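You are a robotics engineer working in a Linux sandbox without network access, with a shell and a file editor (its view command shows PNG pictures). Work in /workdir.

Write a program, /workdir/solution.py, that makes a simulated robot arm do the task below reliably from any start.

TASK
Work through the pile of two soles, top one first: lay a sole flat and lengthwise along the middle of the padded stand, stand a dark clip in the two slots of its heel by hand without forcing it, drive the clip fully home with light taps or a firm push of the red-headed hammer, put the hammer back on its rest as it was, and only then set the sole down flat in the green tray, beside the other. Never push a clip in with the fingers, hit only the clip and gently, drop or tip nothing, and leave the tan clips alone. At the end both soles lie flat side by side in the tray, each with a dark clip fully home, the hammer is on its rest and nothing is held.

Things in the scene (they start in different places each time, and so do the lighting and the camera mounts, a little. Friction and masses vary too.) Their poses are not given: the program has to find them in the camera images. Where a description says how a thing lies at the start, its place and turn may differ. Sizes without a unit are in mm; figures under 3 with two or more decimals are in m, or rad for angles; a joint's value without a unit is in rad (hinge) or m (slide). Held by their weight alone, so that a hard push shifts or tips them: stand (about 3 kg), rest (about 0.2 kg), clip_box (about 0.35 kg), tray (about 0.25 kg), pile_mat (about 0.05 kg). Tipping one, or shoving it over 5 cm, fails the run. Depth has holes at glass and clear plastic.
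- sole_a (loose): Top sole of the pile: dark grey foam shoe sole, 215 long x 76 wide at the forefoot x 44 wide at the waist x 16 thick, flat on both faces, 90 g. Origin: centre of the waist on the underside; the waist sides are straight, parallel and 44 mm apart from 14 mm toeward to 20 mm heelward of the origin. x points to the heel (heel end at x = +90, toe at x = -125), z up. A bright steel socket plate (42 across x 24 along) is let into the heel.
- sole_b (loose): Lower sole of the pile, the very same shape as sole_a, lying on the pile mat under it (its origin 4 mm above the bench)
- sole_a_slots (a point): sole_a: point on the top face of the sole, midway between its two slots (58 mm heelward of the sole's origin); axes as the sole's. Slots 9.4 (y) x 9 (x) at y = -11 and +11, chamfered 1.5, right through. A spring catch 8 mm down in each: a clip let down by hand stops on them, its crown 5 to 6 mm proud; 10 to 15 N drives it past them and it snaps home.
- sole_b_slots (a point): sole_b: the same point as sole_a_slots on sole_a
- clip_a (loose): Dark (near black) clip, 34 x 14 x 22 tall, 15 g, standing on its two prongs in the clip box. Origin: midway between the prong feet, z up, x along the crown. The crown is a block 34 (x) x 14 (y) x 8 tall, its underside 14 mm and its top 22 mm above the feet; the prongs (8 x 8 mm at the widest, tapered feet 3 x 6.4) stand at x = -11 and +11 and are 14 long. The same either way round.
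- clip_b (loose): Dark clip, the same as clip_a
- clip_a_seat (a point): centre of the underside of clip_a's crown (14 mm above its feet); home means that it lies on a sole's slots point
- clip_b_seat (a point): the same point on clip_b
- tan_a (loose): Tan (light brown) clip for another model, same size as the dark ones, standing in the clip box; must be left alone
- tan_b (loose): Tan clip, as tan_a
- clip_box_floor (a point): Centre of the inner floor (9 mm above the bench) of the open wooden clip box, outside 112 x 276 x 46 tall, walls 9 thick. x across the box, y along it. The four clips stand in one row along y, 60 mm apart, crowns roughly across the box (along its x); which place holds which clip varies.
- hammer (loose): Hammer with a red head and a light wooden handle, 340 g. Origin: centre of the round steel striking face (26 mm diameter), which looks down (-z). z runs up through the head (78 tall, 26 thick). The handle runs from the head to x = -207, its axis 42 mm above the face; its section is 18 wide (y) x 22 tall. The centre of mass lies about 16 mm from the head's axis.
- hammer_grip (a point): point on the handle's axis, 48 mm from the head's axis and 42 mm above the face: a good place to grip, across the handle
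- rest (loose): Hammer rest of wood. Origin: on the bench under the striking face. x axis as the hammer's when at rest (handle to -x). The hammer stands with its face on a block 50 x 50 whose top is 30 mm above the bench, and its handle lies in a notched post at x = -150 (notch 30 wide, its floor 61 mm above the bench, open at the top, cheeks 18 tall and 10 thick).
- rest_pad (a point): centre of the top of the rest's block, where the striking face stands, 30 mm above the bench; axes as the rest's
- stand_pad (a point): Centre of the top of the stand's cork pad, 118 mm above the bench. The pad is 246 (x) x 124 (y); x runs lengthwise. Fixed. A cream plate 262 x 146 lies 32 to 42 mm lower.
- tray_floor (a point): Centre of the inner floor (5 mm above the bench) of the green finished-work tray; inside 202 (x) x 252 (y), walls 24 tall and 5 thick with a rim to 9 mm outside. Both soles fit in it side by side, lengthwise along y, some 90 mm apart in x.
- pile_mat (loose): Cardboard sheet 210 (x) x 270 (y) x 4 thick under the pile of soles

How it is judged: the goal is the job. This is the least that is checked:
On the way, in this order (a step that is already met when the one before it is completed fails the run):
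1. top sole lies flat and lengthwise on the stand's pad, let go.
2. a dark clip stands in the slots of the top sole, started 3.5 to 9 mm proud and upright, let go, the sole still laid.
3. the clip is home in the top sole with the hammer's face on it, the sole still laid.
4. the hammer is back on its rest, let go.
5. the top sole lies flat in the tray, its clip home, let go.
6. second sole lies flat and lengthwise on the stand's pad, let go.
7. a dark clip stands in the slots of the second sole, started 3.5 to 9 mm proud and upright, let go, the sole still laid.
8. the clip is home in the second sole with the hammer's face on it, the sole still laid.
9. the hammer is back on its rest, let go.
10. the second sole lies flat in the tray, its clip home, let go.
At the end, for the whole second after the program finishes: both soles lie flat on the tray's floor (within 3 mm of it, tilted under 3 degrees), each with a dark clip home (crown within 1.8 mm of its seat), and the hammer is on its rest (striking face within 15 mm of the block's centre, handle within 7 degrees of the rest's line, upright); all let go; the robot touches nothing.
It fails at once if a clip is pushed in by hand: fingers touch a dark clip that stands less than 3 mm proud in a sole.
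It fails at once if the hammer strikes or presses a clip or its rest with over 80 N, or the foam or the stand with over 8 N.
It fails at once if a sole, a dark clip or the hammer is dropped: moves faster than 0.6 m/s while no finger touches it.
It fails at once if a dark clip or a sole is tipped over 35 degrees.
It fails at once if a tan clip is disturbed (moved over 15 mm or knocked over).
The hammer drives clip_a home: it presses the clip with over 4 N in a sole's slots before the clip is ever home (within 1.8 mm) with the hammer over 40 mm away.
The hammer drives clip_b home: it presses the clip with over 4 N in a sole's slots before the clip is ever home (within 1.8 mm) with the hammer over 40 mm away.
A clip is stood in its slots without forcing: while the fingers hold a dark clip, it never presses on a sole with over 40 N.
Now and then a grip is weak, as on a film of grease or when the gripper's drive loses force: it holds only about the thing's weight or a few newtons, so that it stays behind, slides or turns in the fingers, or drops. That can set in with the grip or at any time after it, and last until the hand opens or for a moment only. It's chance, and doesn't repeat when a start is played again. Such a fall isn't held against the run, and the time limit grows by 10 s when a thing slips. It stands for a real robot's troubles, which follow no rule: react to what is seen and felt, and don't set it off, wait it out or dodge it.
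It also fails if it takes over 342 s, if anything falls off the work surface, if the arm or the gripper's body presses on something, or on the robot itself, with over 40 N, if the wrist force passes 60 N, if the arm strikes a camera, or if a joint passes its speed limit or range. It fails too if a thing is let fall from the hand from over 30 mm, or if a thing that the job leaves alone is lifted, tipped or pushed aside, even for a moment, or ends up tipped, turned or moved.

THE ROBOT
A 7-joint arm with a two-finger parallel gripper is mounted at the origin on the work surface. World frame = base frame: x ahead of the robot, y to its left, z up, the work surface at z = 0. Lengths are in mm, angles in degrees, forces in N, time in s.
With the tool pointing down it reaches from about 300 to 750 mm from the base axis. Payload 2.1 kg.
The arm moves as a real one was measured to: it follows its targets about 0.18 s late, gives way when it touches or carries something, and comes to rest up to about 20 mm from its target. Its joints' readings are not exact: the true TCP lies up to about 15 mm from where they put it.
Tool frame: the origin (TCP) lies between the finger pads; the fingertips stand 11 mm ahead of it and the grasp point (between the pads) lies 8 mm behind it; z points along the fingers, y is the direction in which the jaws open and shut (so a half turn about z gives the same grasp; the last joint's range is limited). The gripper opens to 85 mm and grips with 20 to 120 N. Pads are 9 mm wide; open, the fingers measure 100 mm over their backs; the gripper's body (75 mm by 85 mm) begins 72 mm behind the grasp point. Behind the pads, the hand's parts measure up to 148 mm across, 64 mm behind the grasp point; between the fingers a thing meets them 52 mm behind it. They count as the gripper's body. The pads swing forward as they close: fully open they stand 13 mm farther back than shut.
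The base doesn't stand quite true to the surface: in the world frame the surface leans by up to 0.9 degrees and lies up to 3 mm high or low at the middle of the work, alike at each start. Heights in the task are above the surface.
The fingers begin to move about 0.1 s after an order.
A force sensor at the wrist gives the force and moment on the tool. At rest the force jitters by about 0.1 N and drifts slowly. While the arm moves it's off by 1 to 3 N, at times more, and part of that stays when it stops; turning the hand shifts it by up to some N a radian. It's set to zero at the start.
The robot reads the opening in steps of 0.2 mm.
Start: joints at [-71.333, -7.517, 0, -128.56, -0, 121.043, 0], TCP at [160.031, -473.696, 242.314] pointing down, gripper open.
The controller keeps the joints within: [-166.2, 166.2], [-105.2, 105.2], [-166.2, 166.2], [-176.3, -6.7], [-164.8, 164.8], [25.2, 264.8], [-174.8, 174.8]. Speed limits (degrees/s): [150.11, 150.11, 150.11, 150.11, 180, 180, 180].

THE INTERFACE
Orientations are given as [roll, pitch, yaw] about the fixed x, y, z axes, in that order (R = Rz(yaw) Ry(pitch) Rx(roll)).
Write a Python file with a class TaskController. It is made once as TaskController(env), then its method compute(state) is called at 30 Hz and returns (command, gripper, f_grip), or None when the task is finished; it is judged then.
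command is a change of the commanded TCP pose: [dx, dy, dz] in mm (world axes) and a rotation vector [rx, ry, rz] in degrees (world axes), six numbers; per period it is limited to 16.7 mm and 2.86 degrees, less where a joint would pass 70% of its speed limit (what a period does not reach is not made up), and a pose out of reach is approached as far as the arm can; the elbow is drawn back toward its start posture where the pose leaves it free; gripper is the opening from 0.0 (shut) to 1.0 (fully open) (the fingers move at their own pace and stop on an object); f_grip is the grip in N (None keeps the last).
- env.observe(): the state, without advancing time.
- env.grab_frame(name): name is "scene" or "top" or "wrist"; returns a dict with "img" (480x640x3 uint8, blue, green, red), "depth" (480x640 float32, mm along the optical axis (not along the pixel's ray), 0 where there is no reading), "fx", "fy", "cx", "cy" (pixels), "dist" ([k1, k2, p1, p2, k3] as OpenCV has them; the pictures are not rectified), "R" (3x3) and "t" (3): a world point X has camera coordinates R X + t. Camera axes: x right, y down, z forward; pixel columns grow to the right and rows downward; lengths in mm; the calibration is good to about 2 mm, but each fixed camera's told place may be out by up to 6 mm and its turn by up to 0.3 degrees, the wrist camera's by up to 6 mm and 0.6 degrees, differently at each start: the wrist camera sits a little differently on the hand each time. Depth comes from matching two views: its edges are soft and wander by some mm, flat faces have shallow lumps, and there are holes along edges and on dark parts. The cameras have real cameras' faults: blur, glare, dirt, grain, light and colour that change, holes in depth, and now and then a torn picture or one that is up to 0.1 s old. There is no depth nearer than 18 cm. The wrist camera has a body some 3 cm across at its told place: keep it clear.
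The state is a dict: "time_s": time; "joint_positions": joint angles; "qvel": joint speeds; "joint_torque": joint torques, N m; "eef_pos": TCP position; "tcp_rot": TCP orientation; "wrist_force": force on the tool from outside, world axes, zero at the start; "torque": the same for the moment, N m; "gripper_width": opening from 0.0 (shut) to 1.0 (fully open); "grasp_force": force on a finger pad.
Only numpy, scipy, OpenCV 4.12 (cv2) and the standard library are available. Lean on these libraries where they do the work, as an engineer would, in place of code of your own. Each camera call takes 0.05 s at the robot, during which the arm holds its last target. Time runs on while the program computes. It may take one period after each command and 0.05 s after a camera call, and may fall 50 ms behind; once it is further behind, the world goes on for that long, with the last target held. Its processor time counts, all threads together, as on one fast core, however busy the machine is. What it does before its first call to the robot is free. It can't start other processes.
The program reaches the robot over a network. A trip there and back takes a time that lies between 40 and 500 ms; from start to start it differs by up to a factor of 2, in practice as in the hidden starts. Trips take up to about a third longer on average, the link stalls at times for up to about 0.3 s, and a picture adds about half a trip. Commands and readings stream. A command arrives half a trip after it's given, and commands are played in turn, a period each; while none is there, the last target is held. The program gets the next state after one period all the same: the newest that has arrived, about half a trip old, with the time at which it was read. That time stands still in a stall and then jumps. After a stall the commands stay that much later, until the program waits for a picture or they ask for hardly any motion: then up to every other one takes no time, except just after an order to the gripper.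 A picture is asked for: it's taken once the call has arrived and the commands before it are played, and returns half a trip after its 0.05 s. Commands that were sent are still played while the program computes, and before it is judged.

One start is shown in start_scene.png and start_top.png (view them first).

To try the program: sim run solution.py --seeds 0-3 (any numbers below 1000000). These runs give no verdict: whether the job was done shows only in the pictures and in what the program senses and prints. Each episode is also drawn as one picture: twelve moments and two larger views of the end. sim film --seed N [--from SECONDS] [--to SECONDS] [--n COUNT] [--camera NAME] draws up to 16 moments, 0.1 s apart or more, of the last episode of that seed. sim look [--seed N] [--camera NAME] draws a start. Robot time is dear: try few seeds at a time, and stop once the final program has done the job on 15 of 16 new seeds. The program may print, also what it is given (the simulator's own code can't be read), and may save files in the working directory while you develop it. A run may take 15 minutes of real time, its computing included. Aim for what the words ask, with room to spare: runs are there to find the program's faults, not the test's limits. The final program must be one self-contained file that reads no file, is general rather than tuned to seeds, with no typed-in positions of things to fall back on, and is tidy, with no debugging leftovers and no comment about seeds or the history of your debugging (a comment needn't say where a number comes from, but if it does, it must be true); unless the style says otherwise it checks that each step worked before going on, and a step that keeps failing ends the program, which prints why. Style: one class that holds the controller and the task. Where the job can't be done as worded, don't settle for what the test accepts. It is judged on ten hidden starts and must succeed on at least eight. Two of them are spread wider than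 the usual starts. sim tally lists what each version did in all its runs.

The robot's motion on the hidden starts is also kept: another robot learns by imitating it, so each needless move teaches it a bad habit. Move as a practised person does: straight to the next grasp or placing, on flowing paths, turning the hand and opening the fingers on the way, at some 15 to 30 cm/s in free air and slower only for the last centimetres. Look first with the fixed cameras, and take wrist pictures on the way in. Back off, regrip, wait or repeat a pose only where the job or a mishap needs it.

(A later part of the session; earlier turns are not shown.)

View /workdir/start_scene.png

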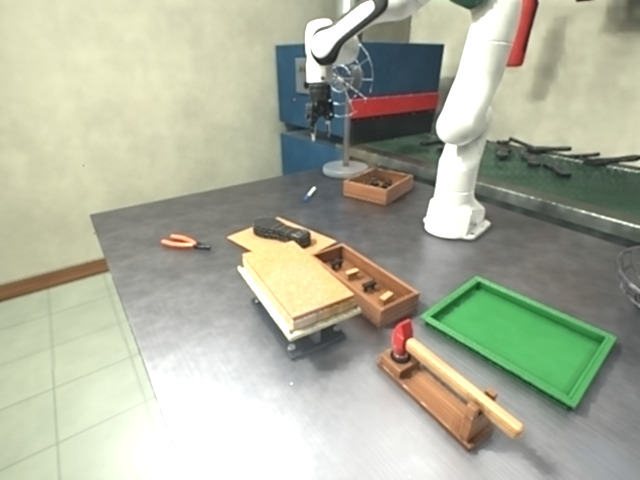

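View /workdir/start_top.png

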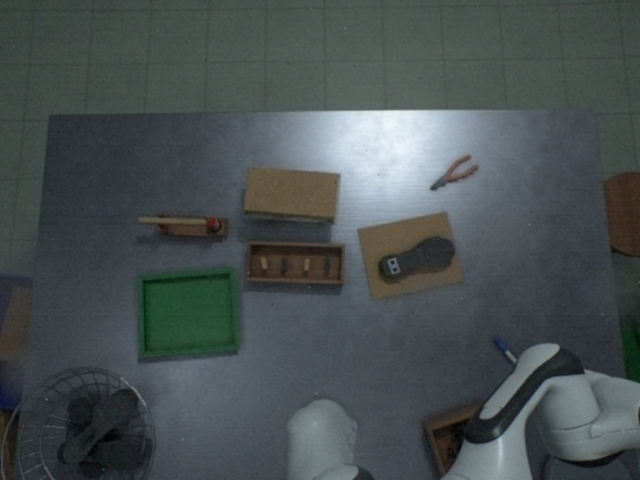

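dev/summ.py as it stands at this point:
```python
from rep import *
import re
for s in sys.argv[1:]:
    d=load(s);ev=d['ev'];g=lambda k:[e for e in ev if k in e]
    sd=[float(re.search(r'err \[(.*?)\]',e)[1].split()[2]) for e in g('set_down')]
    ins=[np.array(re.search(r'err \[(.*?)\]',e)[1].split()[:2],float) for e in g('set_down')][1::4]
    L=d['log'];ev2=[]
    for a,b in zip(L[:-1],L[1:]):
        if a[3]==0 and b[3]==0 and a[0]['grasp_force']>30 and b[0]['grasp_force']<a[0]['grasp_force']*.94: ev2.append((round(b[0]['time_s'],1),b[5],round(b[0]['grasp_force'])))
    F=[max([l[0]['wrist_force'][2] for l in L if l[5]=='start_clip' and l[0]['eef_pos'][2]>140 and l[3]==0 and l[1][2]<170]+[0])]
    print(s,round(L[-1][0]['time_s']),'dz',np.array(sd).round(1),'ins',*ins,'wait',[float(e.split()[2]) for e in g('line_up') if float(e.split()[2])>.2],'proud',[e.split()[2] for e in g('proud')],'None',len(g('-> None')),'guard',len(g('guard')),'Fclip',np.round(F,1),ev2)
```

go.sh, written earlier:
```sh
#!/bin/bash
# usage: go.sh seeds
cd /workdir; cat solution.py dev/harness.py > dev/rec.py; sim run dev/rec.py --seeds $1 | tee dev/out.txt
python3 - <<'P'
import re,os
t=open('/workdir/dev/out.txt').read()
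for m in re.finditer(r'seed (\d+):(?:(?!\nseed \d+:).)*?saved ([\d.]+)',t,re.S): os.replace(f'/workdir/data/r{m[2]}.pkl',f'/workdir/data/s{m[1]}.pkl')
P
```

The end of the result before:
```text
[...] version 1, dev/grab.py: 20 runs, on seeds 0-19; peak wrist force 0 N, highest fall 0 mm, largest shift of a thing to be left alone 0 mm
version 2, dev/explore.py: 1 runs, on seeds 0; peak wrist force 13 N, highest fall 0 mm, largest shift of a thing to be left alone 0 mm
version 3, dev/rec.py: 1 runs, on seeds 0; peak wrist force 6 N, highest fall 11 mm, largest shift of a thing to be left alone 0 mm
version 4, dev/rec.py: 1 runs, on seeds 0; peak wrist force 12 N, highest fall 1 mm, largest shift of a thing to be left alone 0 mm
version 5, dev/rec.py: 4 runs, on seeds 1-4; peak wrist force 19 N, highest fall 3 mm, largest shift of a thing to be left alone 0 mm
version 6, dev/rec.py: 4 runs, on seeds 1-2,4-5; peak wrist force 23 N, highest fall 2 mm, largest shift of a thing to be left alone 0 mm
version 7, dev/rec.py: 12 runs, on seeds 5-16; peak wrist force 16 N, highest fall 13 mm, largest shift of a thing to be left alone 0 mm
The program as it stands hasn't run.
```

```bash
cd /workdir && sed -n 300,540p solution.py
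```

```bash
cd /workdir && sed -n 540,765p solution.py
```

```text
        hover = self.shift(self.hammer, HAMMER_GRIP, 0, 70, 180)
        yield from self.travel(hover, opening=HOLDS["hammer"]["opening"])
        self.hammer, _ = yield from self.see("hammer", self.hammer, reach=30, turn=10)
        if self.hammer_home is None:
            self.hammer_home = self.hammer

    def press_home(self, goal, face):
        """Bring the hammer's face onto the crown and lean on it until the clip snaps."""
        if self.weak_ticks > WEAK_TICKS:
            raise InterruptedError("the grip is too weak to press with")
        if (yield from self.approach(goal, 15, creep=22, guard=4.0)) and self.target[2] > goal[2] + 10:
            raise InterruptedError("the hammer has turned in the fingers")
        self.trimming, self.push_point = False, face[:3]
        touch, snapped = None, False
        while not snapped and self.felt_force() < 19 and self.push < 36:
            height = self.hand_pose()[2]
            if touch is None and self.felt_force() > 4:
                touch = height
            if touch is None and height < goal[2] - CLIP_PROUD - 4:
                raise InterruptedError("the hammer does not meet the clip")
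            snapped = touch is not None and height < touch - CLIP_PROUD + 0.5
            if self.stale_ticks < 2:
                self.push += (20 if self.push < 12 else 10) / RATE
            yield
        yield from self.lean(0.0, rate=70)
        self.stop_leaning()
        self.clip_driven = True

    # ---------------------------------------------------------------- handling

    def grasp(self, name, goal, point, tolerance):
        """Come down on a thing and grip it; returns where a point of it then lies in the hand."""
        hold = HOLDS[name]
        self.opening = hold["opening"]
        if (yield from self.approach(goal, 45, creep=18, guard=6.0, gate=(1, tolerance))):
            raise InterruptedError(f"the fingers do not get down beside the {name}")
        self.opening, self.grip_force, self.trimming = 0.0, hold["force"], False
        meeting = self.hand_pose()
        for _ in range(2 * RATE):
            yield
            if self.state["grasp_force"] < 2:
                meeting = self.hand_pose()
            elif self.state["grasp_force"] > 0.8 * hold["force"]:
                break
        self.held, self.held_width, self.source = name, self.width(), self.hand_pose()
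        if self.state["grasp_force"] < 0.5 * hold["force"] or not -9 < self.width() - hold["width"] < 3:
            yield from self.release()
            raise InterruptedError(f"the grip on the {name} is not firm")
        self.weight, self.trimming, self.grip_faltered = hold["weight"], True, False
        # The jaws centre the thing; along them it stays where the pads first met it.
        return np.array([self.relative(meeting, point)[0], 0, point[2] - self.source[2], 0])

    def release(self):
        width, self.opening, self.held = self.width(), HOLDS[self.held]["opening"], None
        self.weight = self.push = 0.0
        for _ in range(2 * RATE):
            yield
            if self.width() > width + 3:
                break
        self.stop_leaning()

    def lose_grip(self):
        """Note where a thing that has left the fingers is to be looked for; returns the mishap."""
        name, self.held, self.weight = self.held, None, 0.0
        self.stop_leaning()
        hand = self.hand_pose()
        if not self.near_source(hand):
            if name == "sole":
                self.sole, self.sole_astray = np.r_[hand[:2], 0, hand[3]], True
            elif name == "clip" and hand[2] < self.sole[2] + 35:
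                self.clip = np.r_[hand[:2], self.sole[2] + CLIP_HEIGHT - 4, hand[3]]
        return InterruptedError(f"the {name} slipped out of the fingers")

    def felt_force(self):
        """Upward force on the hand and its load from what they touch."""
        return np.mean(self.forces) + self.weight - self.unloaded_force

    def lean(self, force, rate=15.0):
        """Change the force with which the hand leans on what is under it."""
        self.trimming = False
        for push in np.linspace(self.push, force, int(abs(force - self.push) / rate * RATE) + 2)[1:]:
            self.push = push
            yield

    def stop_leaning(self):
        self.push, self.push_point, self.trimming = 0.0, np.zeros(3), True

    def lower(self, goal, rise, creep=18, force=1.5, guard=3.0, gate=None):
        """Bring the held thing down on a goal and lean on it lightly, until the readings show that."""
        near = np.linalg.norm((goal - self.target)[:2]) < 30
        yield from (self.approach if near else self.travel)(goal, rise, creep=creep, guard=guard, gate=gate)
        yield from self.lean(self.weight + force)
        yield from self.wait(0.35)

    def set_down(self, goal, rise):
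        """Stand the held thing on a goal and let go; returns whether all went smoothly."""
        self.stop_leaning()
        yield from self.lower(goal, rise)
        level = self.hand_pose()[2] - goal[2] < 4
        if not level:
            # It has turned in the fingers and touches with one end: let it turn back.
            self.grip_force, self.push = LOOSE_GRIP, 0.0
            self.hold(np.r_[goal[:2], self.hand_pose()[2], self.target[3]])
            yield from self.wait(0.3)
            yield from self.lower(goal, 0, creep=14, guard=self.weight + 6)
        yield from self.release()
        return level and not self.grip_faltered

    def put_back(self):
        return (yield from self.set_down(self.source, 45))

    def near_source(self, pose):
        return np.linalg.norm((pose - self.source)[:2]) < 30

    # ---------------------------------------------------------------- motion

    def travel(self, goal, rise=0, **manner):
        """Go by a short path that keeps the hand and its load over everything.

        The path ends by coming straight down from at least `rise` above the goal.
        """
        start, load = self.target, HOLDS.get(self.held, EMPTY_HAND)
        goal = np.r_[goal[:3], self.nearest_turn(goal[3], self.heading(goal), 360)]
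        share = np.linspace(0, 1, 25)
        track = start + share[:, None] * (goal - start)
        reach = np.linalg.norm(track[:, :2], axis=1)
        bow = min(reach[0], reach[-1], FREE_REACH) - reach.min()
        track[:, :2] += np.outer(4 * share * (1 - share) * bow, track[12, :2] / reach[12])

        near = np.linalg.norm(track[:, None, :2] - self.obstacles[:, :2], axis=2) < load["radius"]
        floor = np.where(near, self.obstacles[:, 2], 0).max(axis=1) + load["hang"] + CLEARANCE
        floor[0] = max(floor[0], start[2] + 42 * self.down_low)
        floor[-1] = max(floor[-1], goal[2] + rise) if rise else goal[2]
        if not rise:
            last = np.linalg.norm(track[:, :2] - goal[:2], axis=1) < 30
            floor[last] = np.minimum(floor[last], max(goal[2], floor[0]))

        # Seen from the side, the path is a string drawn taut over the floor.
        side = np.c_[share * (np.linalg.norm((goal - start)[:2]) + 1), floor]
        hull = ConvexHull(np.vstack([side, side[[0, -1]] * [1, 0] - [0, 1]])).vertices
        taut = cv2.approxPolyDP(side[np.sort(hull[hull < len(side)])].astype(np.float32), 6, False)[:, 0]
        corners = np.abs(side[:, :1] - taut[:, 0]).argmin(axis=0)
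        track[:, 2] = np.interp(share, share[corners], floor[corners])
        if bow > 10:
            corners = np.union1d(corners, [6, 12, 18])
        return (yield from self.move([*track[corners], goal], **manner))

    def approach(self, goal, rise, **manner):
        """From near by, come in over a goal and straight down on it."""
        goal = np.r_[goal[:3], self.nearest_turn(goal[3], self.heading(goal), 360)]
        return (yield from self.move([goal + min(rise, self.target[2] - goal[2]) * UP, goal], **manner))

    def rounded_path(self, waypoints):
        """Distances along and poses of a path whose corners are rounded, but whose upright ends stay straight."""
        def lengths(poses):
            steps = np.diff(poses, axis=0)
            turns = np.abs(steps[:, 3]) * SPEED / TURN_SPEED
            return np.maximum(np.linalg.norm(steps[:, :3], axis=1), turns) + 1e-6

        points = np.array([self.target, *waypoints])
        points = points[np.r_[True, lengths(points)[1:] > 0.5, True]]
        legs, spans = np.diff(points, axis=0), lengths(points)
        cuts = np.minimum(0.5, 130 / spans)
        if not legs[0, :2].any() and self.down_low:
            cuts[0] = np.clip(1 - 22 / spans[0], 0.3, 0.6)
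        if not legs[-1, :2].any():
            cuts[-1] = np.clip(1 - 28 / spans[-1], 0.25, 0.5)
        u = np.linspace(0, 1, 16)[:, None]
        bends = [points[i] - (1 - u) ** 2 * cuts[i - 1] * legs[i - 1] + u ** 2 * cuts[i] * legs[i]
                 for i in range(1, len(legs))]
        path = np.vstack([points[0], *bends, points[-1]])
        marks = np.r_[0, np.cumsum(lengths(path))]
        along = np.linspace(0, marks[-1], int(marks[-1]) + 3)
        return along, np.column_stack([np.interp(along, marks, column) for column in path.T])

    @staticmethod
    def schedule(along, path, creep, creep_length):
        """Distance reached in each period, slowing for bends and for the end."""
        smooth = gaussian_filter1d(path[:, :3], 3, axis=0, mode="nearest")
        bend = np.linalg.norm(np.gradient(np.gradient(smooth, along, axis=0), along, axis=0), axis=1)
        speed = np.clip(np.sqrt(2 * ACCELERATION / (bend + 1e-6)), 90, SPEED)
        speed[[0, -1]] = 15
        if creep:
            speed = np.minimum(speed, creep + 3.0 * np.maximum(along[-1] - along - creep_length, 0))
        speed = np.sqrt((speed ** 2 + 2 * ACCELERATION * np.abs(along[:, None] - along)).min(axis=1))
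        times = np.r_[0, np.cumsum(np.diff(along) * 2 / (speed[1:] + speed[:-1]))]
        progress = np.interp(np.arange(-3, times[-1] * RATE + 5) / RATE, times, along)
        return np.convolve(progress, np.ones(5) / 5, "valid")

    def move(self, waypoints, opening=None, creep=None, guard=None, gate=None):
        """Follow waypoints; returns True if the guard or the gate ended the move.

        opening: of the fingers, set on the way.
        creep: the speed for the last millimetres.
        guard: the force from below that ends the move on its last stretch.
        gate: (height, tolerance); the hand passes that height only when in line with the goal.
        """
        along, path = self.rounded_path(waypoints)
        for distance in self.schedule(along, path, creep, 4 + (gate[0] if gate else 0)):
            left = along[-1] - distance
            if self.weak_ticks > WEAK_TICKS and self.near_source(self.hand_pose()) and not self.near_source(path[-1]):
                raise InterruptedError(f"the grip on the {self.held} is weak")
            if guard and left < 30:
                while self.stale_ticks > 2 and left < 15:
                    yield
                if self.felt_force() > guard + max(left - 12, 0) / 6:
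                    self.hold(np.r_[self.target[:2], self.hand_pose()[2], self.target[3]])
                    return True
            if gate and left <= gate[0]:
                if not (yield from self.line_up(path[-1], gate[1])):
                    return True
                gate = None
            self.target = np.array([np.interp(distance, along, column) for column in path.T])
            self.down_low = creep is not None and left < 30
            if opening is not None and distance > left:
                self.opening = opening
            yield
        return False

    def line_up(self, goal, tolerance):
        """Wait until the hand is over a goal: within the tolerance across the jaws, twice that along them."""
        for _ in range(2 * RATE):
            along, across = self.relative(goal, self.hand_pose())[:2]
            off = max(abs(along) / 2, abs(across)) / tolerance
            if off < 1 or self.felt_force() > 5:
                break
            yield
        return off < 2

    def brake(self):
        """Come smoothly to rest if a move was broken off."""
        step = self.history[-1] - self.history[-2]
        while np.linalg.norm(step) > 1:
            step = 0.7 * step
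            self.target = self.target + step
            yield

    def hold(self, pose):
        """Stand still at a pose from now on."""
        self.target = pose
        self.history = deque([pose] * (LAG_TICKS[1] + 1), LAG_TICKS[1] + 1)
```

```text
        self.history = deque([pose] * (LAG_TICKS[1] + 1), LAG_TICKS[1] + 1)

    @staticmethod
    def wait(seconds):
        for _ in range(round(seconds * RATE)):
            yield

    # ---------------------------------------------------------------- servo

    def servo(self):
        """Command that brings the soft, sticking arm onto the target."""
        to_si = np.array([1e-3, 1e-3, 1e-3, np.pi / 180]) * RATE
        velocity = (self.target - self.history[-1]) * to_si
        acceleration = (velocity - (self.history[-1] - self.history[-2]) * to_si)[:3] * RATE
        velocity = np.r_[velocity[:3], 0, 0, velocity[3]]
        self.history.append(self.target)
        error = self.tracking_error()

        # Each joint's friction is cancelled in the direction in which it should move.
        joints = np.radians(self.state["joint_positions"])
        jacobian, flange = self.jacobians(joints)
        inverse = np.linalg.pinv(jacobian)
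        elbow_return = -0.6 * joints[2] * np.eye(7)[2]
        speeds = inverse @ (velocity - jacobian @ elbow_return) + elbow_return
        lacking = inverse @ (error * [1, 1, 1, 0.5, 0.5, 0.5])
        self.friction_state += np.degrees(speeds / 0.23 + 11 * lacking) / RATE
        self.friction_state = np.clip(self.friction_state, -1, 1)

        # The springs are stretched by just what friction, damping, loads and leaning take.
        push = np.array([0, 0, -self.push])
        lever = (self.shift(self.target, *self.push_point) - self.target)[:3] / 1000
        force = push + [0, 0, HAND_SAG_FORCE + self.weight] + HAND_MASS * acceleration
        torque = (jacobian.T @ np.r_[force, np.cross(lever, push)] + JOINT_FRICTION * self.friction_state
                  + (JOINT_DAMPER + flange.T @ FLANGE_DAMPER @ flange) @ speeds)
        stretch = jacobian @ np.linalg.solve(JOINT_SPRING + flange.T @ FLANGE_SPRING @ flange, torque)
        self.offset += 0.5 * (stretch - 0.05 * velocity + np.r_[0.3 * error[:3], 0, 0, 0] - self.offset)

        offset = self.offset + self.trim
        shift = self.target[:3] + 1000 * offset[:3] - self.sent[0]
        turn = Rotation.from_rotvec(offset[3:]) * self.down(self.target[3]) * self.sent[1].inv()
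        turn = turn.as_rotvec(degrees=True)
        shift *= min(1, 16.0 / (np.linalg.norm(shift) + 1e-9))
        turn *= min(1, 2.8 / (np.linalg.norm(turn) + 1e-9))
        self.sent = (self.sent[0] + shift, Rotation.from_rotvec(turn, degrees=True) * self.sent[1])
        return np.r_[shift, turn]

    def tracking_error(self):
        """Error (SI) against the targets of a moment ago, faded out at speed; it also feeds the trim."""
        past = np.array(self.history)[:-LAG_TICKS[0]]
        position = np.asarray(self.state["eef_pos"])
        due = past[np.linalg.norm(past[:, :3] - position, axis=1).argmin()]
        twist = (self.down(due[3]) * self.hand_rotation().inv()).as_rotvec()
        error = np.r_[np.clip(due[:3] - position, -5, 5) / 1000, np.clip(twist, -0.02, 0.02)]
        pace = np.linalg.norm((past[-1] - past[0]) * [1, 1, 1, 8]) * RATE / (len(past) - 1)
        calm = 1 / (1 + (pace / 35) ** 2)
        error *= calm * (self.trimming and self.stale_ticks < 2)
        self.trim += (error * [1.1, 1.1, 1.1, 0.7, 0.7, 0.7] - 0.3 * (1 - calm) * self.trim) / RATE
        self.trim = np.clip(self.trim, -0.02, 0.02)
        return error

    @staticmethod
    def jacobians(joints):
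        """Jacobians of the TCP and of the flange."""
        frame, axes, origins = np.eye(4), [], []
        for (a, d, alpha), angle in zip(DH, joints):
            ca, sa = np.cos(np.radians(alpha)), np.sin(np.radians(alpha))
            c, s = np.cos(angle), np.sin(angle)
            frame = frame @ [[c, -s, 0, a], [s * ca, c * ca, -sa, -sa * d],
                             [s * sa, c * sa, ca, ca * d], [0, 0, 0, 1]]
            axes.append(frame[:3, 2])
            origins.append(frame[:3, 3])
        axes, origins = np.array(axes), np.array(origins)
        return [np.vstack([np.cross(axes, origins[-1] + length * axes[-1] - origins).T, axes.T])
                for length in (TCP_LENGTH, FLANGE_LENGTH)]

    # ---------------------------------------------------------------- poses

    def width(self):
        return self.state["gripper_width"] * FULL_OPENING

    def hand_rotation(self):
        return Rotation.from_euler("xyz", self.state["tcp_rot"], degrees=True)

    def hand_pose(self):
        position = self.state["eef_pos"]
        return np.r_[position, self.nearest_turn(self.state["tcp_rot"][2], self.heading(position), 360)]

    def reachable(self, pose, then=None):
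        """The pose or its half turn, whichever takes less turning of the wrist (to it and on to `then`)."""
        heading = self.heading(pose)
        yaws = self.nearest_turn(pose[3], heading) + np.array([-180, 0, 180])
        yaws = yaws[np.abs(yaws - heading) < WRIST_TURN_LIMIT]
        cost = np.abs(yaws - self.target[3])
        if then is not None:
            cost += np.abs(yaws - self.nearest_turn(then, heading))
        return np.r_[pose[:3], yaws[cost.argmin()]]

    def shift(self, pose, x, y=0.0, z=0.0, yaw=0.0):
        """A pose moved along its own axes (z up)."""
        return pose + np.r_[self.spin(pose[3]) @ [x, y], z, yaw]

    def relative(self, pose, other):
        """The shift that takes one pose to another."""
        x, y, z, yaw = other - pose
        return np.r_[self.spin(-pose[3]) @ [x, y], z, self.nearest_turn(yaw, 0, 360)]

    @staticmethod
    def down(yaw):
        return Rotation.from_euler("xyz", [180, 0, yaw], degrees=True)

    @staticmethod
    def heading(vector):
        return np.degrees(np.arctan2(vector[1], vector[0]))

    @staticmethod
    def nearest_turn(yaw, near, period=180):
        return yaw + period * np.round((near - yaw) / period)

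    @staticmethod
    def spin(yaw):
        c, s = np.cos(np.radians(yaw)), np.sin(np.radians(yaw))
        return np.array([[c, -s], [s, c]])

    @staticmethod
    def transform(rotation, translation):
        return np.vstack([np.c_[rotation, translation], [0, 0, 0, 1]])

    # ---------------------------------------------------------------- cameras

    def picture(self, name):
        """A frame with its camera matrix K, world-to-camera transform T and a world point per pixel."""
        frame = dict(self.env.grab_frame(name))
        frame["K"] = np.array([[frame["fx"], 0, frame["cx"]], [0, frame["fy"], frame["cy"]], [0, 0, 1]])
        frame["T"] = self.transform(frame["R"], frame["t"])
        if name == "wrist" and self.first_frame:
            if self.mount_fix is None:
                self.calibrate_wrist_camera((frame["depth"] == 0) & (self.first_frame["depth"] == 0))
            if self.mount_fix is not None:
                frame["T"] = self.mount_fix @ frame["T"]
        if name not in self.rays:
            rays = cv2.initInverseRectificationMap(frame["K"], frame["dist"], None, np.eye(3),
                                                   frame["depth"].shape[::-1], cv2.CV_32FC1)
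            self.rays[name] = np.dstack([*rays, np.ones_like(rays[0])])
        depth = np.where(frame["depth"] > 0, frame["depth"], np.float32("nan"))
        frame["points"] = cv2.transform(self.rays[name] * depth[..., None], np.linalg.inv(frame["T"])[:3])
        return frame

    def wrist_picture(self):
        """A wrist picture, asked for so that the hand has just come to rest when it is taken."""
        yield from self.wait(0.15)
        for _ in range(RATE // 2):
            if np.linalg.norm((self.target - self.hand_pose())[:3]) < 12:
                break
            yield
        frame = self.picture("wrist")
        self.state = self.env.observe()
        self.unloaded_force = self.state["wrist_force"][2] + self.weight
        self.hold(self.target)
        miss = self.hand_pose() - self.target
        if np.linalg.norm(miss * [1, 1, 1, 3]) > 14 and np.abs(self.state["qvel"]).max() < 15:
            # The arm has not taken all that was sent; count on from where it is.
            turn = self.hand_rotation() * self.down(self.target[3]).inv()
            self.sent = (self.sent[0] + miss[:3], turn * self.sent[1])
            self.hold(self.hand_pose())
        return frame

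    def see(self, name, guess, **search):
        """Pose of a thing under the wrist camera, and the picture; takes a second one if need be."""
        for _ in range(2):
            frame = yield from self.wrist_picture()
            pose = self.locate(frame, name, guess, **search)
            if pose is not None and self.mount_fix is not None:
                return pose, frame
        raise InterruptedError(f"cannot see the {name}")

    def calibrate_wrist_camera(self, hole):
        """Find how the camera really sits from the hole that the open fingers make in its depth."""
        def fix(x):
            return self.transform(Rotation.from_euler("z", x[3], degrees=True).as_matrix(), x[:3])

        def pixels(x):
            seen = cv2.transform(edges[None], (fix(x) @ self.mount)[:3])
            return cv2.projectPoints(seen, np.zeros(3), np.zeros(3), camera["K"], camera["dist"])[0][:, 0].T[::-1]

        def misfit(where):
            return map_coordinates(distance, where, order=1, mode="nearest")

        camera = self.first_frame
        edges = np.vstack([np.linspace(a, b, 14) for a, b in FINGER_EDGES])
        hole = cv2.medianBlur(hole.astype(np.uint8), 5)
        distance = cv2.GaussianBlur(cv2.distanceTransform(1 - hole, cv2.DIST_L2, 5)
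                                    - cv2.distanceTransform(hole, cv2.DIST_L2, 5), (0, 0), 1.0)
        shifts = np.mgrid[-32:33:2, -32:33:2].reshape(2, -1)
        pixel_size = (edges @ self.mount[2, :3] + self.mount[2, 3]).mean() / camera["fx"]
        fits = []
        for depth in (-4.5, 0.0, 4.5):
            shifted = pixels([0, 0, depth, 0])[..., None] + shifts[:, None]
            down, right = shifts[:, np.minimum(np.abs(misfit(shifted)), 8).sum(axis=0).argmin()] * pixel_size
            fits.append(least_squares(lambda x: np.r_[misfit(pixels(x)), x * [0.1, 0.1, 0.1, 1]],
                                      [right, down, depth, 0], loss="cauchy", ftol=1e-3, max_nfev=15))
        fit = min(fits, key=lambda f: f.cost)
        if np.mean(np.abs(fit.fun) < 1.5) > 0.75:
            self.mount_fix = fix(fit.x)

    @staticmethod
    def fit_plane(points, bands):
        """(a, b, c) of z = ax + by + c, fitted to ever closer points."""
        rows, keep = np.c_[points[:, :2], np.ones(len(points))], slice(None)
        for band in bands:
            plane = np.linalg.lstsq(rows[keep], points[keep, 2], rcond=None)[0]
            keep = np.abs(points[:, 2] - rows @ plane) < band
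        return plane

    @staticmethod
    def levelled(frame, plane):
        """A copy of a frame whose heights are counted from a plane."""
        points = frame["points"].copy()
        points[..., 2] -= points[..., :2] @ plane[:2] + plane[2]
        return dict(frame, points=points, ground=plane)

    def flatten(self, frame, image, centre, half, cell):
        """An image as it falls on the level plane through a pose, laid out on that pose's axes."""
        half = np.round(np.broadcast_to(half, 2) / cell).astype(int)
        axes = self.spin(centre[3]) * cell
        grid = np.vstack([np.c_[axes, centre[:2] - axes @ half], [0, 0, centre[2]], [0, 0, 1]])
        if "ground" in frame:
```

```bash
cd /workdir/dev && ./go.sh 9,12 && python3 summ.py 9 12 && python3 show.py 9
```

```text
seed 9: ran (87.04 s, 0.88 s of it while the program computed)
  peaks (forces smoothed over 0.04 s; joint_speed as a share of its limit): {'wrist_N': 12.29, 'joint_speed': 0.5}
  printed:
    Both soles are in the tray with their clips home.
    saved 22843.89
seed 12: ran (102.08 s, 0.9 s of it while the program computed)
  peaks (forces smoothed over 0.04 s; joint_speed as a share of its limit): {'wrist_N': 13.56, 'joint_speed': 0.49}
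  printed:
      59.8 WEAK 16.45 42.89 lay_sole
      76.9 WEAK 27.90 16.94 drive_clip
    77.1 s, drive_clip: the grip on the hammer is weak
    77.7 s, drive_clip: the hammer slipped out of the fingers
    Both soles are in the tray with their clips home.
    saved 22893.16
seed 9 drawn, picture: /workdir/pics/film_45_9.png
seed 12 drawn, picture: /workdir/pics/film_45_12.png
2 run
9 85 dz [-0.3 -0.3  0.3 -0.9 -1.8 -0.2  0.4  0.4] ins [-1.24 -0.4 ] [-1.45  0.  ] wait [] proud ['-0.26', '-0.14'] None 0 guard 0 Fclip [2.3] []
12 99 dz [ 1.5 -0.3  0.3 -0.2  0.   0.6  0.3  0.7] ins [-0.73  0.49] [-0.53  0.26] wait [0.49] proud ['-0.08', '-0.14'] None 0 guard 0 Fclip [1.1] [(59.8, 'lay_sole', 16), (76.9, 'drive_clip', 28)]
   0.0 == lay_sole
   5.1 locate sole -> [444.49 357.32  41.79  86.68] rel [-3.14 -0.36  5.79 -2.43] 0.57
   6.4 line_up 0.00 [0.61 0.84] [0.61 0.84]
   7.0 grasp 41.35 44.38 err [ 0.54 -0.26  1.19 -0.18]
   9.6 locate pad -> [718.47 -10.97 129.05  85.18] rel [-8.98  0.03 11.05 -1.47] 0.18
  11.7 set_down err [-0.55 -1.09 -0.31 -0.18] F [-1.01 -0.41 -1.23] 0.15
  12.0 == start_clip
  14.6 locate crown -> [512.93 -21.3   35.32 190.16] rel [-1.62 -1.42 -6.72  1.56] 0.85
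  15.8 line_up 0.00 [-0.46  0.21] [-0.46  0.21]
  16.4 grasp 11.22 40.71 err [-0.77 -0.06  1.71 -0.1 ]
  18.6 locate sole -> [718.63   7.5  143.54  85.96] rel [ 0.92  1.39 -1.51  0.78] 0.42
  18.6 creep 0.25
  18.6 plate [-0.95 -0.77  0.    0.  ] 0.38
  19.6 line_up 0.00 [1.33 0.64] [1.33 0.64]
  21.1 set_down err [-1.24 -0.4  -0.3  -0.17] F [-0.76  0.02  2.09] 0.14
  21.4 == drive_clip
  23.9 locate hammer -> [673.25 201.75  91.69 -84.8 ] rel [-2.46  4.3  -2.36 -0.43] 0.29
  25.2 line_up 0.00 [ 0.04 -0.89] [ 0.04 -0.89]
  25.9 grasp 14.08 117.78 err [ 0.67 -0.15  0.59 -0.06]
  27.9 locate crown -> [721.12  64.36 158.05  -3.95] rel [-1.09  0.34  1.31  0.26] 0.94
  33.5 set_down err [ 0.74 -0.15  0.29  0.4 ] F [-0.84 -0.15  1.14] 0.01
  33.9 == store_sole
  35.9 locate sole -> [718.97   5.74 143.85  85.58] rel [-1.73 -0.46  0.32 -0.38] 0.57
  35.9 proud -0.26
  37.4 line_up 0.00 [ 0.56 -1.51] [ 0.56 -1.51]
  38.1 grasp 41.13 48.11 err [ 1.09  0.48  1.06 -0.3 ]
  40.5 locate tray -> [ 505.62 -289.47   28.86   91.17] rel [-1.25  2.35 -6.18 -1.3 ] 0.18
  42.8 set_down err [-0.92  0.56 -0.87  0.07] F [-0.37  0.11 -1.09] 0.27
  44.3 locate sole -> [ 459.14 -271.08   23.98   91.5 ] rel [ 1.83  1.09 -1.88  0.33] 0.60
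  44.3 == lay_sole
  47.8 locate sole -> [453.27 353.59  26.51  91.49] rel [-6.73 -9.21  6.51  2.38] 0.61
  49.1 line_up 0.00 [-0.89  0.76] [-0.89  0.76]
  49.7 grasp 41.13 47.56 err [-0.07 -1.56  1.37 -0.14]
  53.4 set_down err [-0.19  1.09 -1.76 -0.24] F [-0.17  0.4  -1.25] -0.27
  53.7 == start_clip
  55.8 locate crown -> [516.42 -70.83  35.26 190.77] rel [ 1.27  0.57 -6.79 -5.86] 0.84
  57.0 line_up 0.00 [-0.75 -0.95] [-0.75 -0.95]
  57.8 grasp 11.22 40.06 err [-0.49 -0.52  1.63  0.36]
  60.3 locate sole -> [718.63   7.75 143.64  85.61] rel [ 1.17  1.41 -1.41  0.43] 0.43
  60.3 creep 0.75
  60.3 plate [-1.08 -0.5   0.    0.  ] 0.39
  61.4 line_up 0.03 [1.65 0.54] [1.55 0.52]
  63.0 set_down err [-1.45  0.   -0.24 -0.22] F [0.06 0.08 1.75] -0.90
  63.2 == drive_clip
  65.7 locate hammer -> [673.37 201.68  91.73 -84.9 ] rel [ 0.08  0.11  0.05 -0.1 ] 0.28
  67.0 line_up 0.00 [ 0.02 -0.94] [ 0.02 -0.94]
  67.7 grasp 14.08 110.78 err [ 0.74 -0.05  1.11 -0.11]
  69.6 locate crown -> [721.43  64.64 158.13  -4.4 ] rel [-0.62  0.12  1.23  0.21] 0.95
  75.5 set_down err [ 0.32 -0.13  0.39  0.39] F [-1.1  -0.09 -0.07] 0.02
  75.9 == store_sole
  78.0 locate sole -> [718.94   5.72 143.88  85.58] rel [-2.   -0.47  0.24 -0.03] 0.57
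  78.0 proud -0.14
  79.5 line_up 0.00 [-0.36 -1.83] [-0.36 -1.83]
  80.0 grasp 41.13 42.93 err [ 1.05  0.52  1.17 -0.17]
  83.5 set_down err [-1.21  0.86  0.36 -0.02] F [-0.91 -0.03  1.13] -0.35
  85.0 locate sole -> [ 549.11 -268.63   25.79   91.33] rel [ 2.45  1.1  -0.07  0.16] 0.60
  85.0 calib [ 2.86 -0.9  -0.72]
```

View /workdir/pics/film_45_9.png

View /workdir/m.png

```bash
cd /workdir/dev && cat rep.py; sim tally | tail -3; cp ../m.png ../m9.png; python3 - <<'P'
from rep import *
for s in range(1,17):
    try: d=load(s)
    except Exception as e: print(s,e);continue
    out=[]
    seen=set()
    for r in d['fr']:
        for n,g,a,k,p in r['calls']:
            if p is None or n in seen or n=='plate': continue
            seen.add(n)
            out.append(f"{n} r{np.hypot(*p[:2]):.0f} {np.round(p[:3]-g[:3],0)}")
    print(s,*out)
P
```

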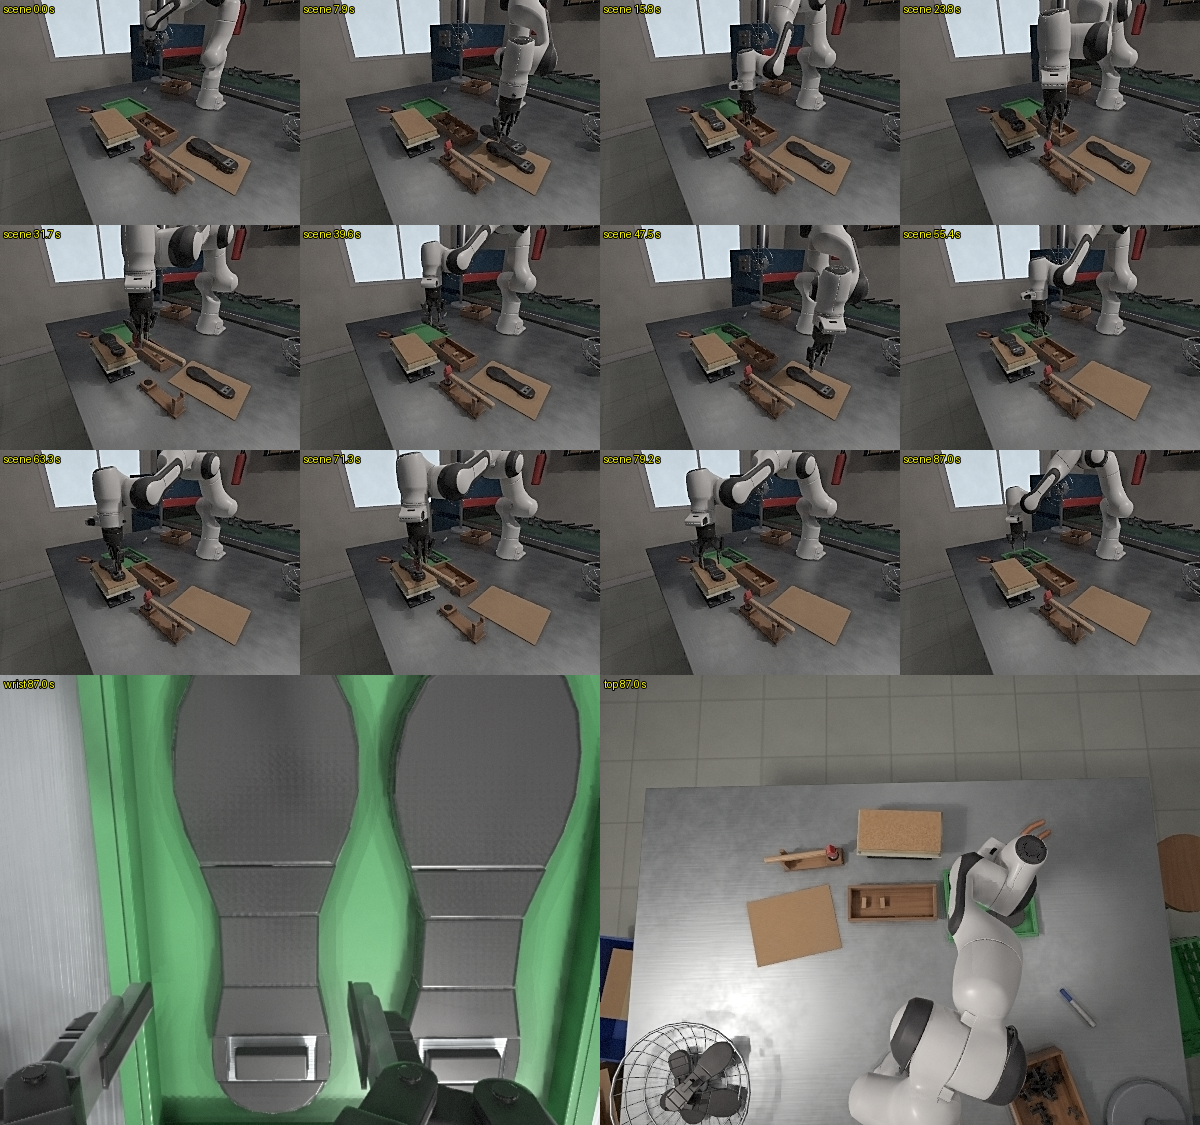

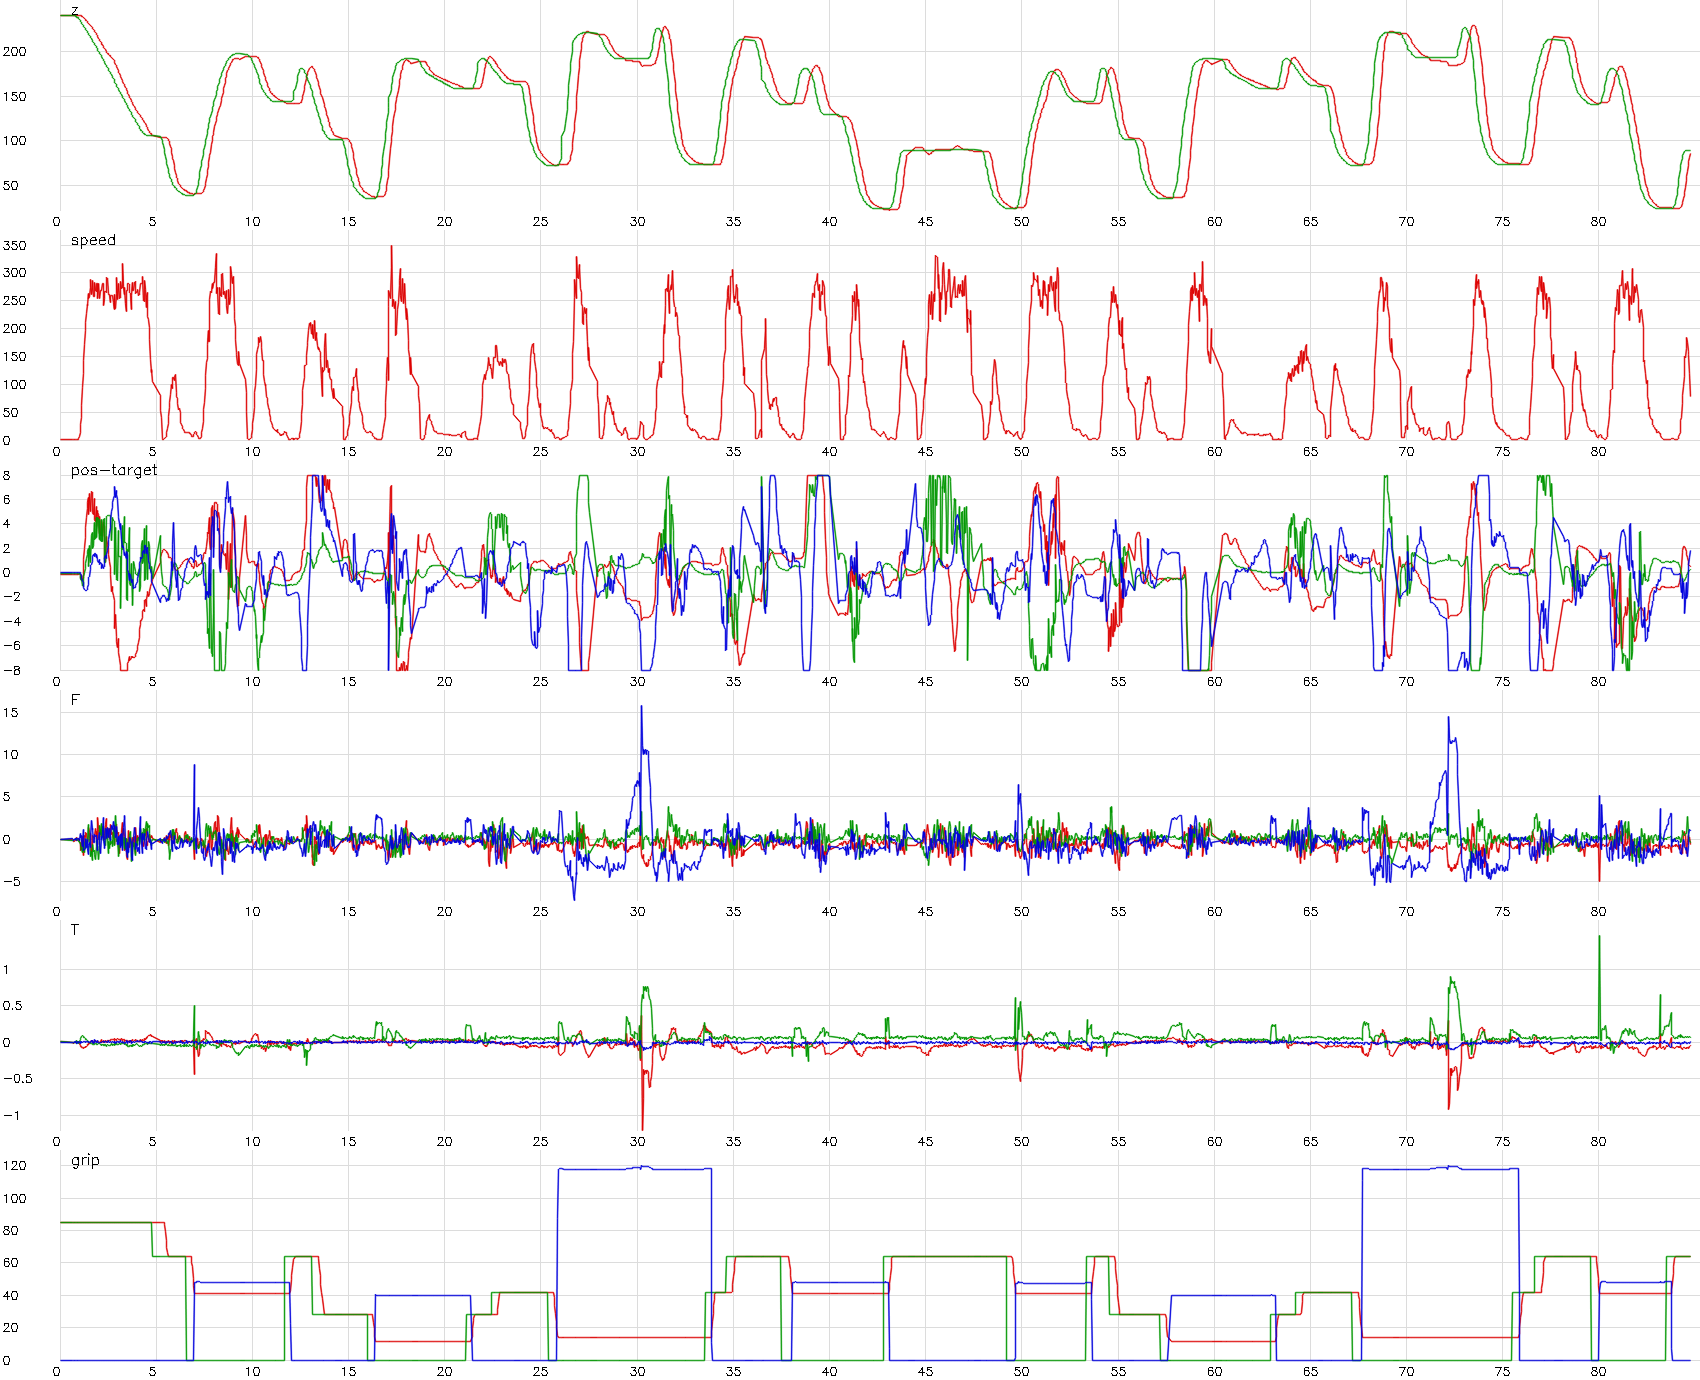

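```text
import sys,pickle,cv2,numpy as np;sys.path.insert(0,'/workdir')
from scipy.spatial.transform import Rotation as Rot
from solution import *
np.set_printoptions(precision=2,suppress=True,linewidth=200)
def load(s): return pickle.load(open(f'/workdir/data/s{s}.pkl','rb'))
def tile(ims,n):
    ims=list(ims)
    while len(ims)%n: ims.append(np.zeros_like(ims[0]))
    return np.vstack([np.hstack(ims[i:i+n]) for i in range(0,len(ims),n)])
class Env:
    def grab_frame(s,n): return s.f
c=TaskController(Env())
def frame(r):
    f=r['f'];c.env.f=dict(f,R=f['T'][:3,:3],t=f['T'][:3,3]);return c.picture(r['name'])
def hand(r):
    f=r['f'];R=f['R'].T@Rot.from_euler('xyz',[-16.58,.03,-90],degrees=True).as_matrix().T;return -f['R'].T@f['t']-R@[-80.55,-19.38,-159.8],R
version 7, dev/rec.py: 12 runs, on seeds 5-16; peak wrist force 16 N, highest fall 13 mm, largest shift of a thing to be left alone 0 mm
version 8, dev/rec.py: 2 runs, on seeds 9,12; peak wrist force 14 N, highest fall 1 mm, largest shift of a thing to be left alone 0 mm
The program as it stands hasn't run.
1 sole r467 [12. -8.  4.] pad r636 [  9. -15.   7.] crown r461 [  9. -14.   5.] hammer r587 [ 12. -11.   7.] tray r587 [  5. -17.   3.]
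2 sole r605 [ -5. -10.   3.] pad r651 [  1. -11.   8.] crown r447 [ 1. -6.  4.] hammer r576 [ 1. -2.  7.] tray r448 [ 4. -0.  4.]
3 sole r439 [5. 4. 2.] pad r645 [ 4. -6.  6.] crown r467 [ 5. -1.  3.] hammer r709 [ 9. -3.  8.] tray r573 [-1.  1. -1.]
4 sole r531 [  6. -11.   1.] pad r696 [ 11. -10.   7.] crown r476 [11. -5.  4.] hammer r588 [11. -1.  6.] tray r457 [12.  3.  4.]
5 sole r569 [7. 3. 5.] pad r686 [  8. -10.  10.] crown r495 [ 7. -7.  3.] hammer r688 [10. -2.  9.] tray r612 [  3. -10.   3.]
6 sole r506 [ 1. -7.  1.] pad r668 [10. -9.  7.] crown r503 [ 7. -5.  4.] hammer r640 [10.  3.  8.] tray r555 [15.  5.  5.]
7 sole r507 [11.  2.  5.] pad r692 [ 8. -9. 10.] crown r502 [ 8. -2.  4.] hammer r659 [11. -1.  8.] tray r559 [ 1. -5.  1.]
8 sole r594 [-0. -9.  2.] pad r679 [ 7. -9.  7.] crown r491 [ 4. -3.  3.] hammer r628 [ 8. -1.  7.] tray r445 [8. 6. 4.]
9 sole r570 [ 0. -3.  6.] pad r719 [-1. -9. 11.] crown r513 [ 1.  2. -7.] hammer r703 [ 4.  3. -2.] tray r583 [-2. -1. -6.]
10 sole r575 [  3. -12.   3.] pad r697 [10. -9.  8.] crown r505 [ 7. -6.  4.] hammer r668 [ 9. -1.  9.] tray r565 [11.  4.  6.]
11 sole r568 [  9. -11.   3.] pad r657 [16. -9.  8.] crown r457 [12. -2.  4.] hammer r681 [18. -2.  9.] tray r645 [18.  2.  8.]
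12 sole r656 [ 7. -4.  7.] pad r699 [ 6. -7.  8.] crown r503 [ 2. -1. -4.] hammer r688 [5. 2. 1.] tray r590 [-2. -3. -4.]
13 sole r548 [ 4. -2.  5.] pad r640 [  1. -10.   9.] crown r463 [ 1. -8.  3.] hammer r708 [ 5. -7.  9.] tray r628 [ -2. -12.   5.]
14 sole r518 [11. -6.  5.] pad r669 [  6. -14.  10.] crown r466 [ 7. -9.  4.] hammer r703 [ 9. -8. 10.] tray r562 [  3. -11.   3.]
15 sole r482 [  1. -14.   1.] pad r693 [  9. -15.   7.] crown r512 [ 10. -10.   4.] hammer r680 [12. -2.  9.] tray r550 [13.  0.  6.]
16 sole r539 [11.  1.  5.] pad r646 [ 8. -6.  8.] crown r508 [ 7. -2.  2.] hammer r684 [10.  0.  8.] tray r641 [ 5. -3.  3.]
```

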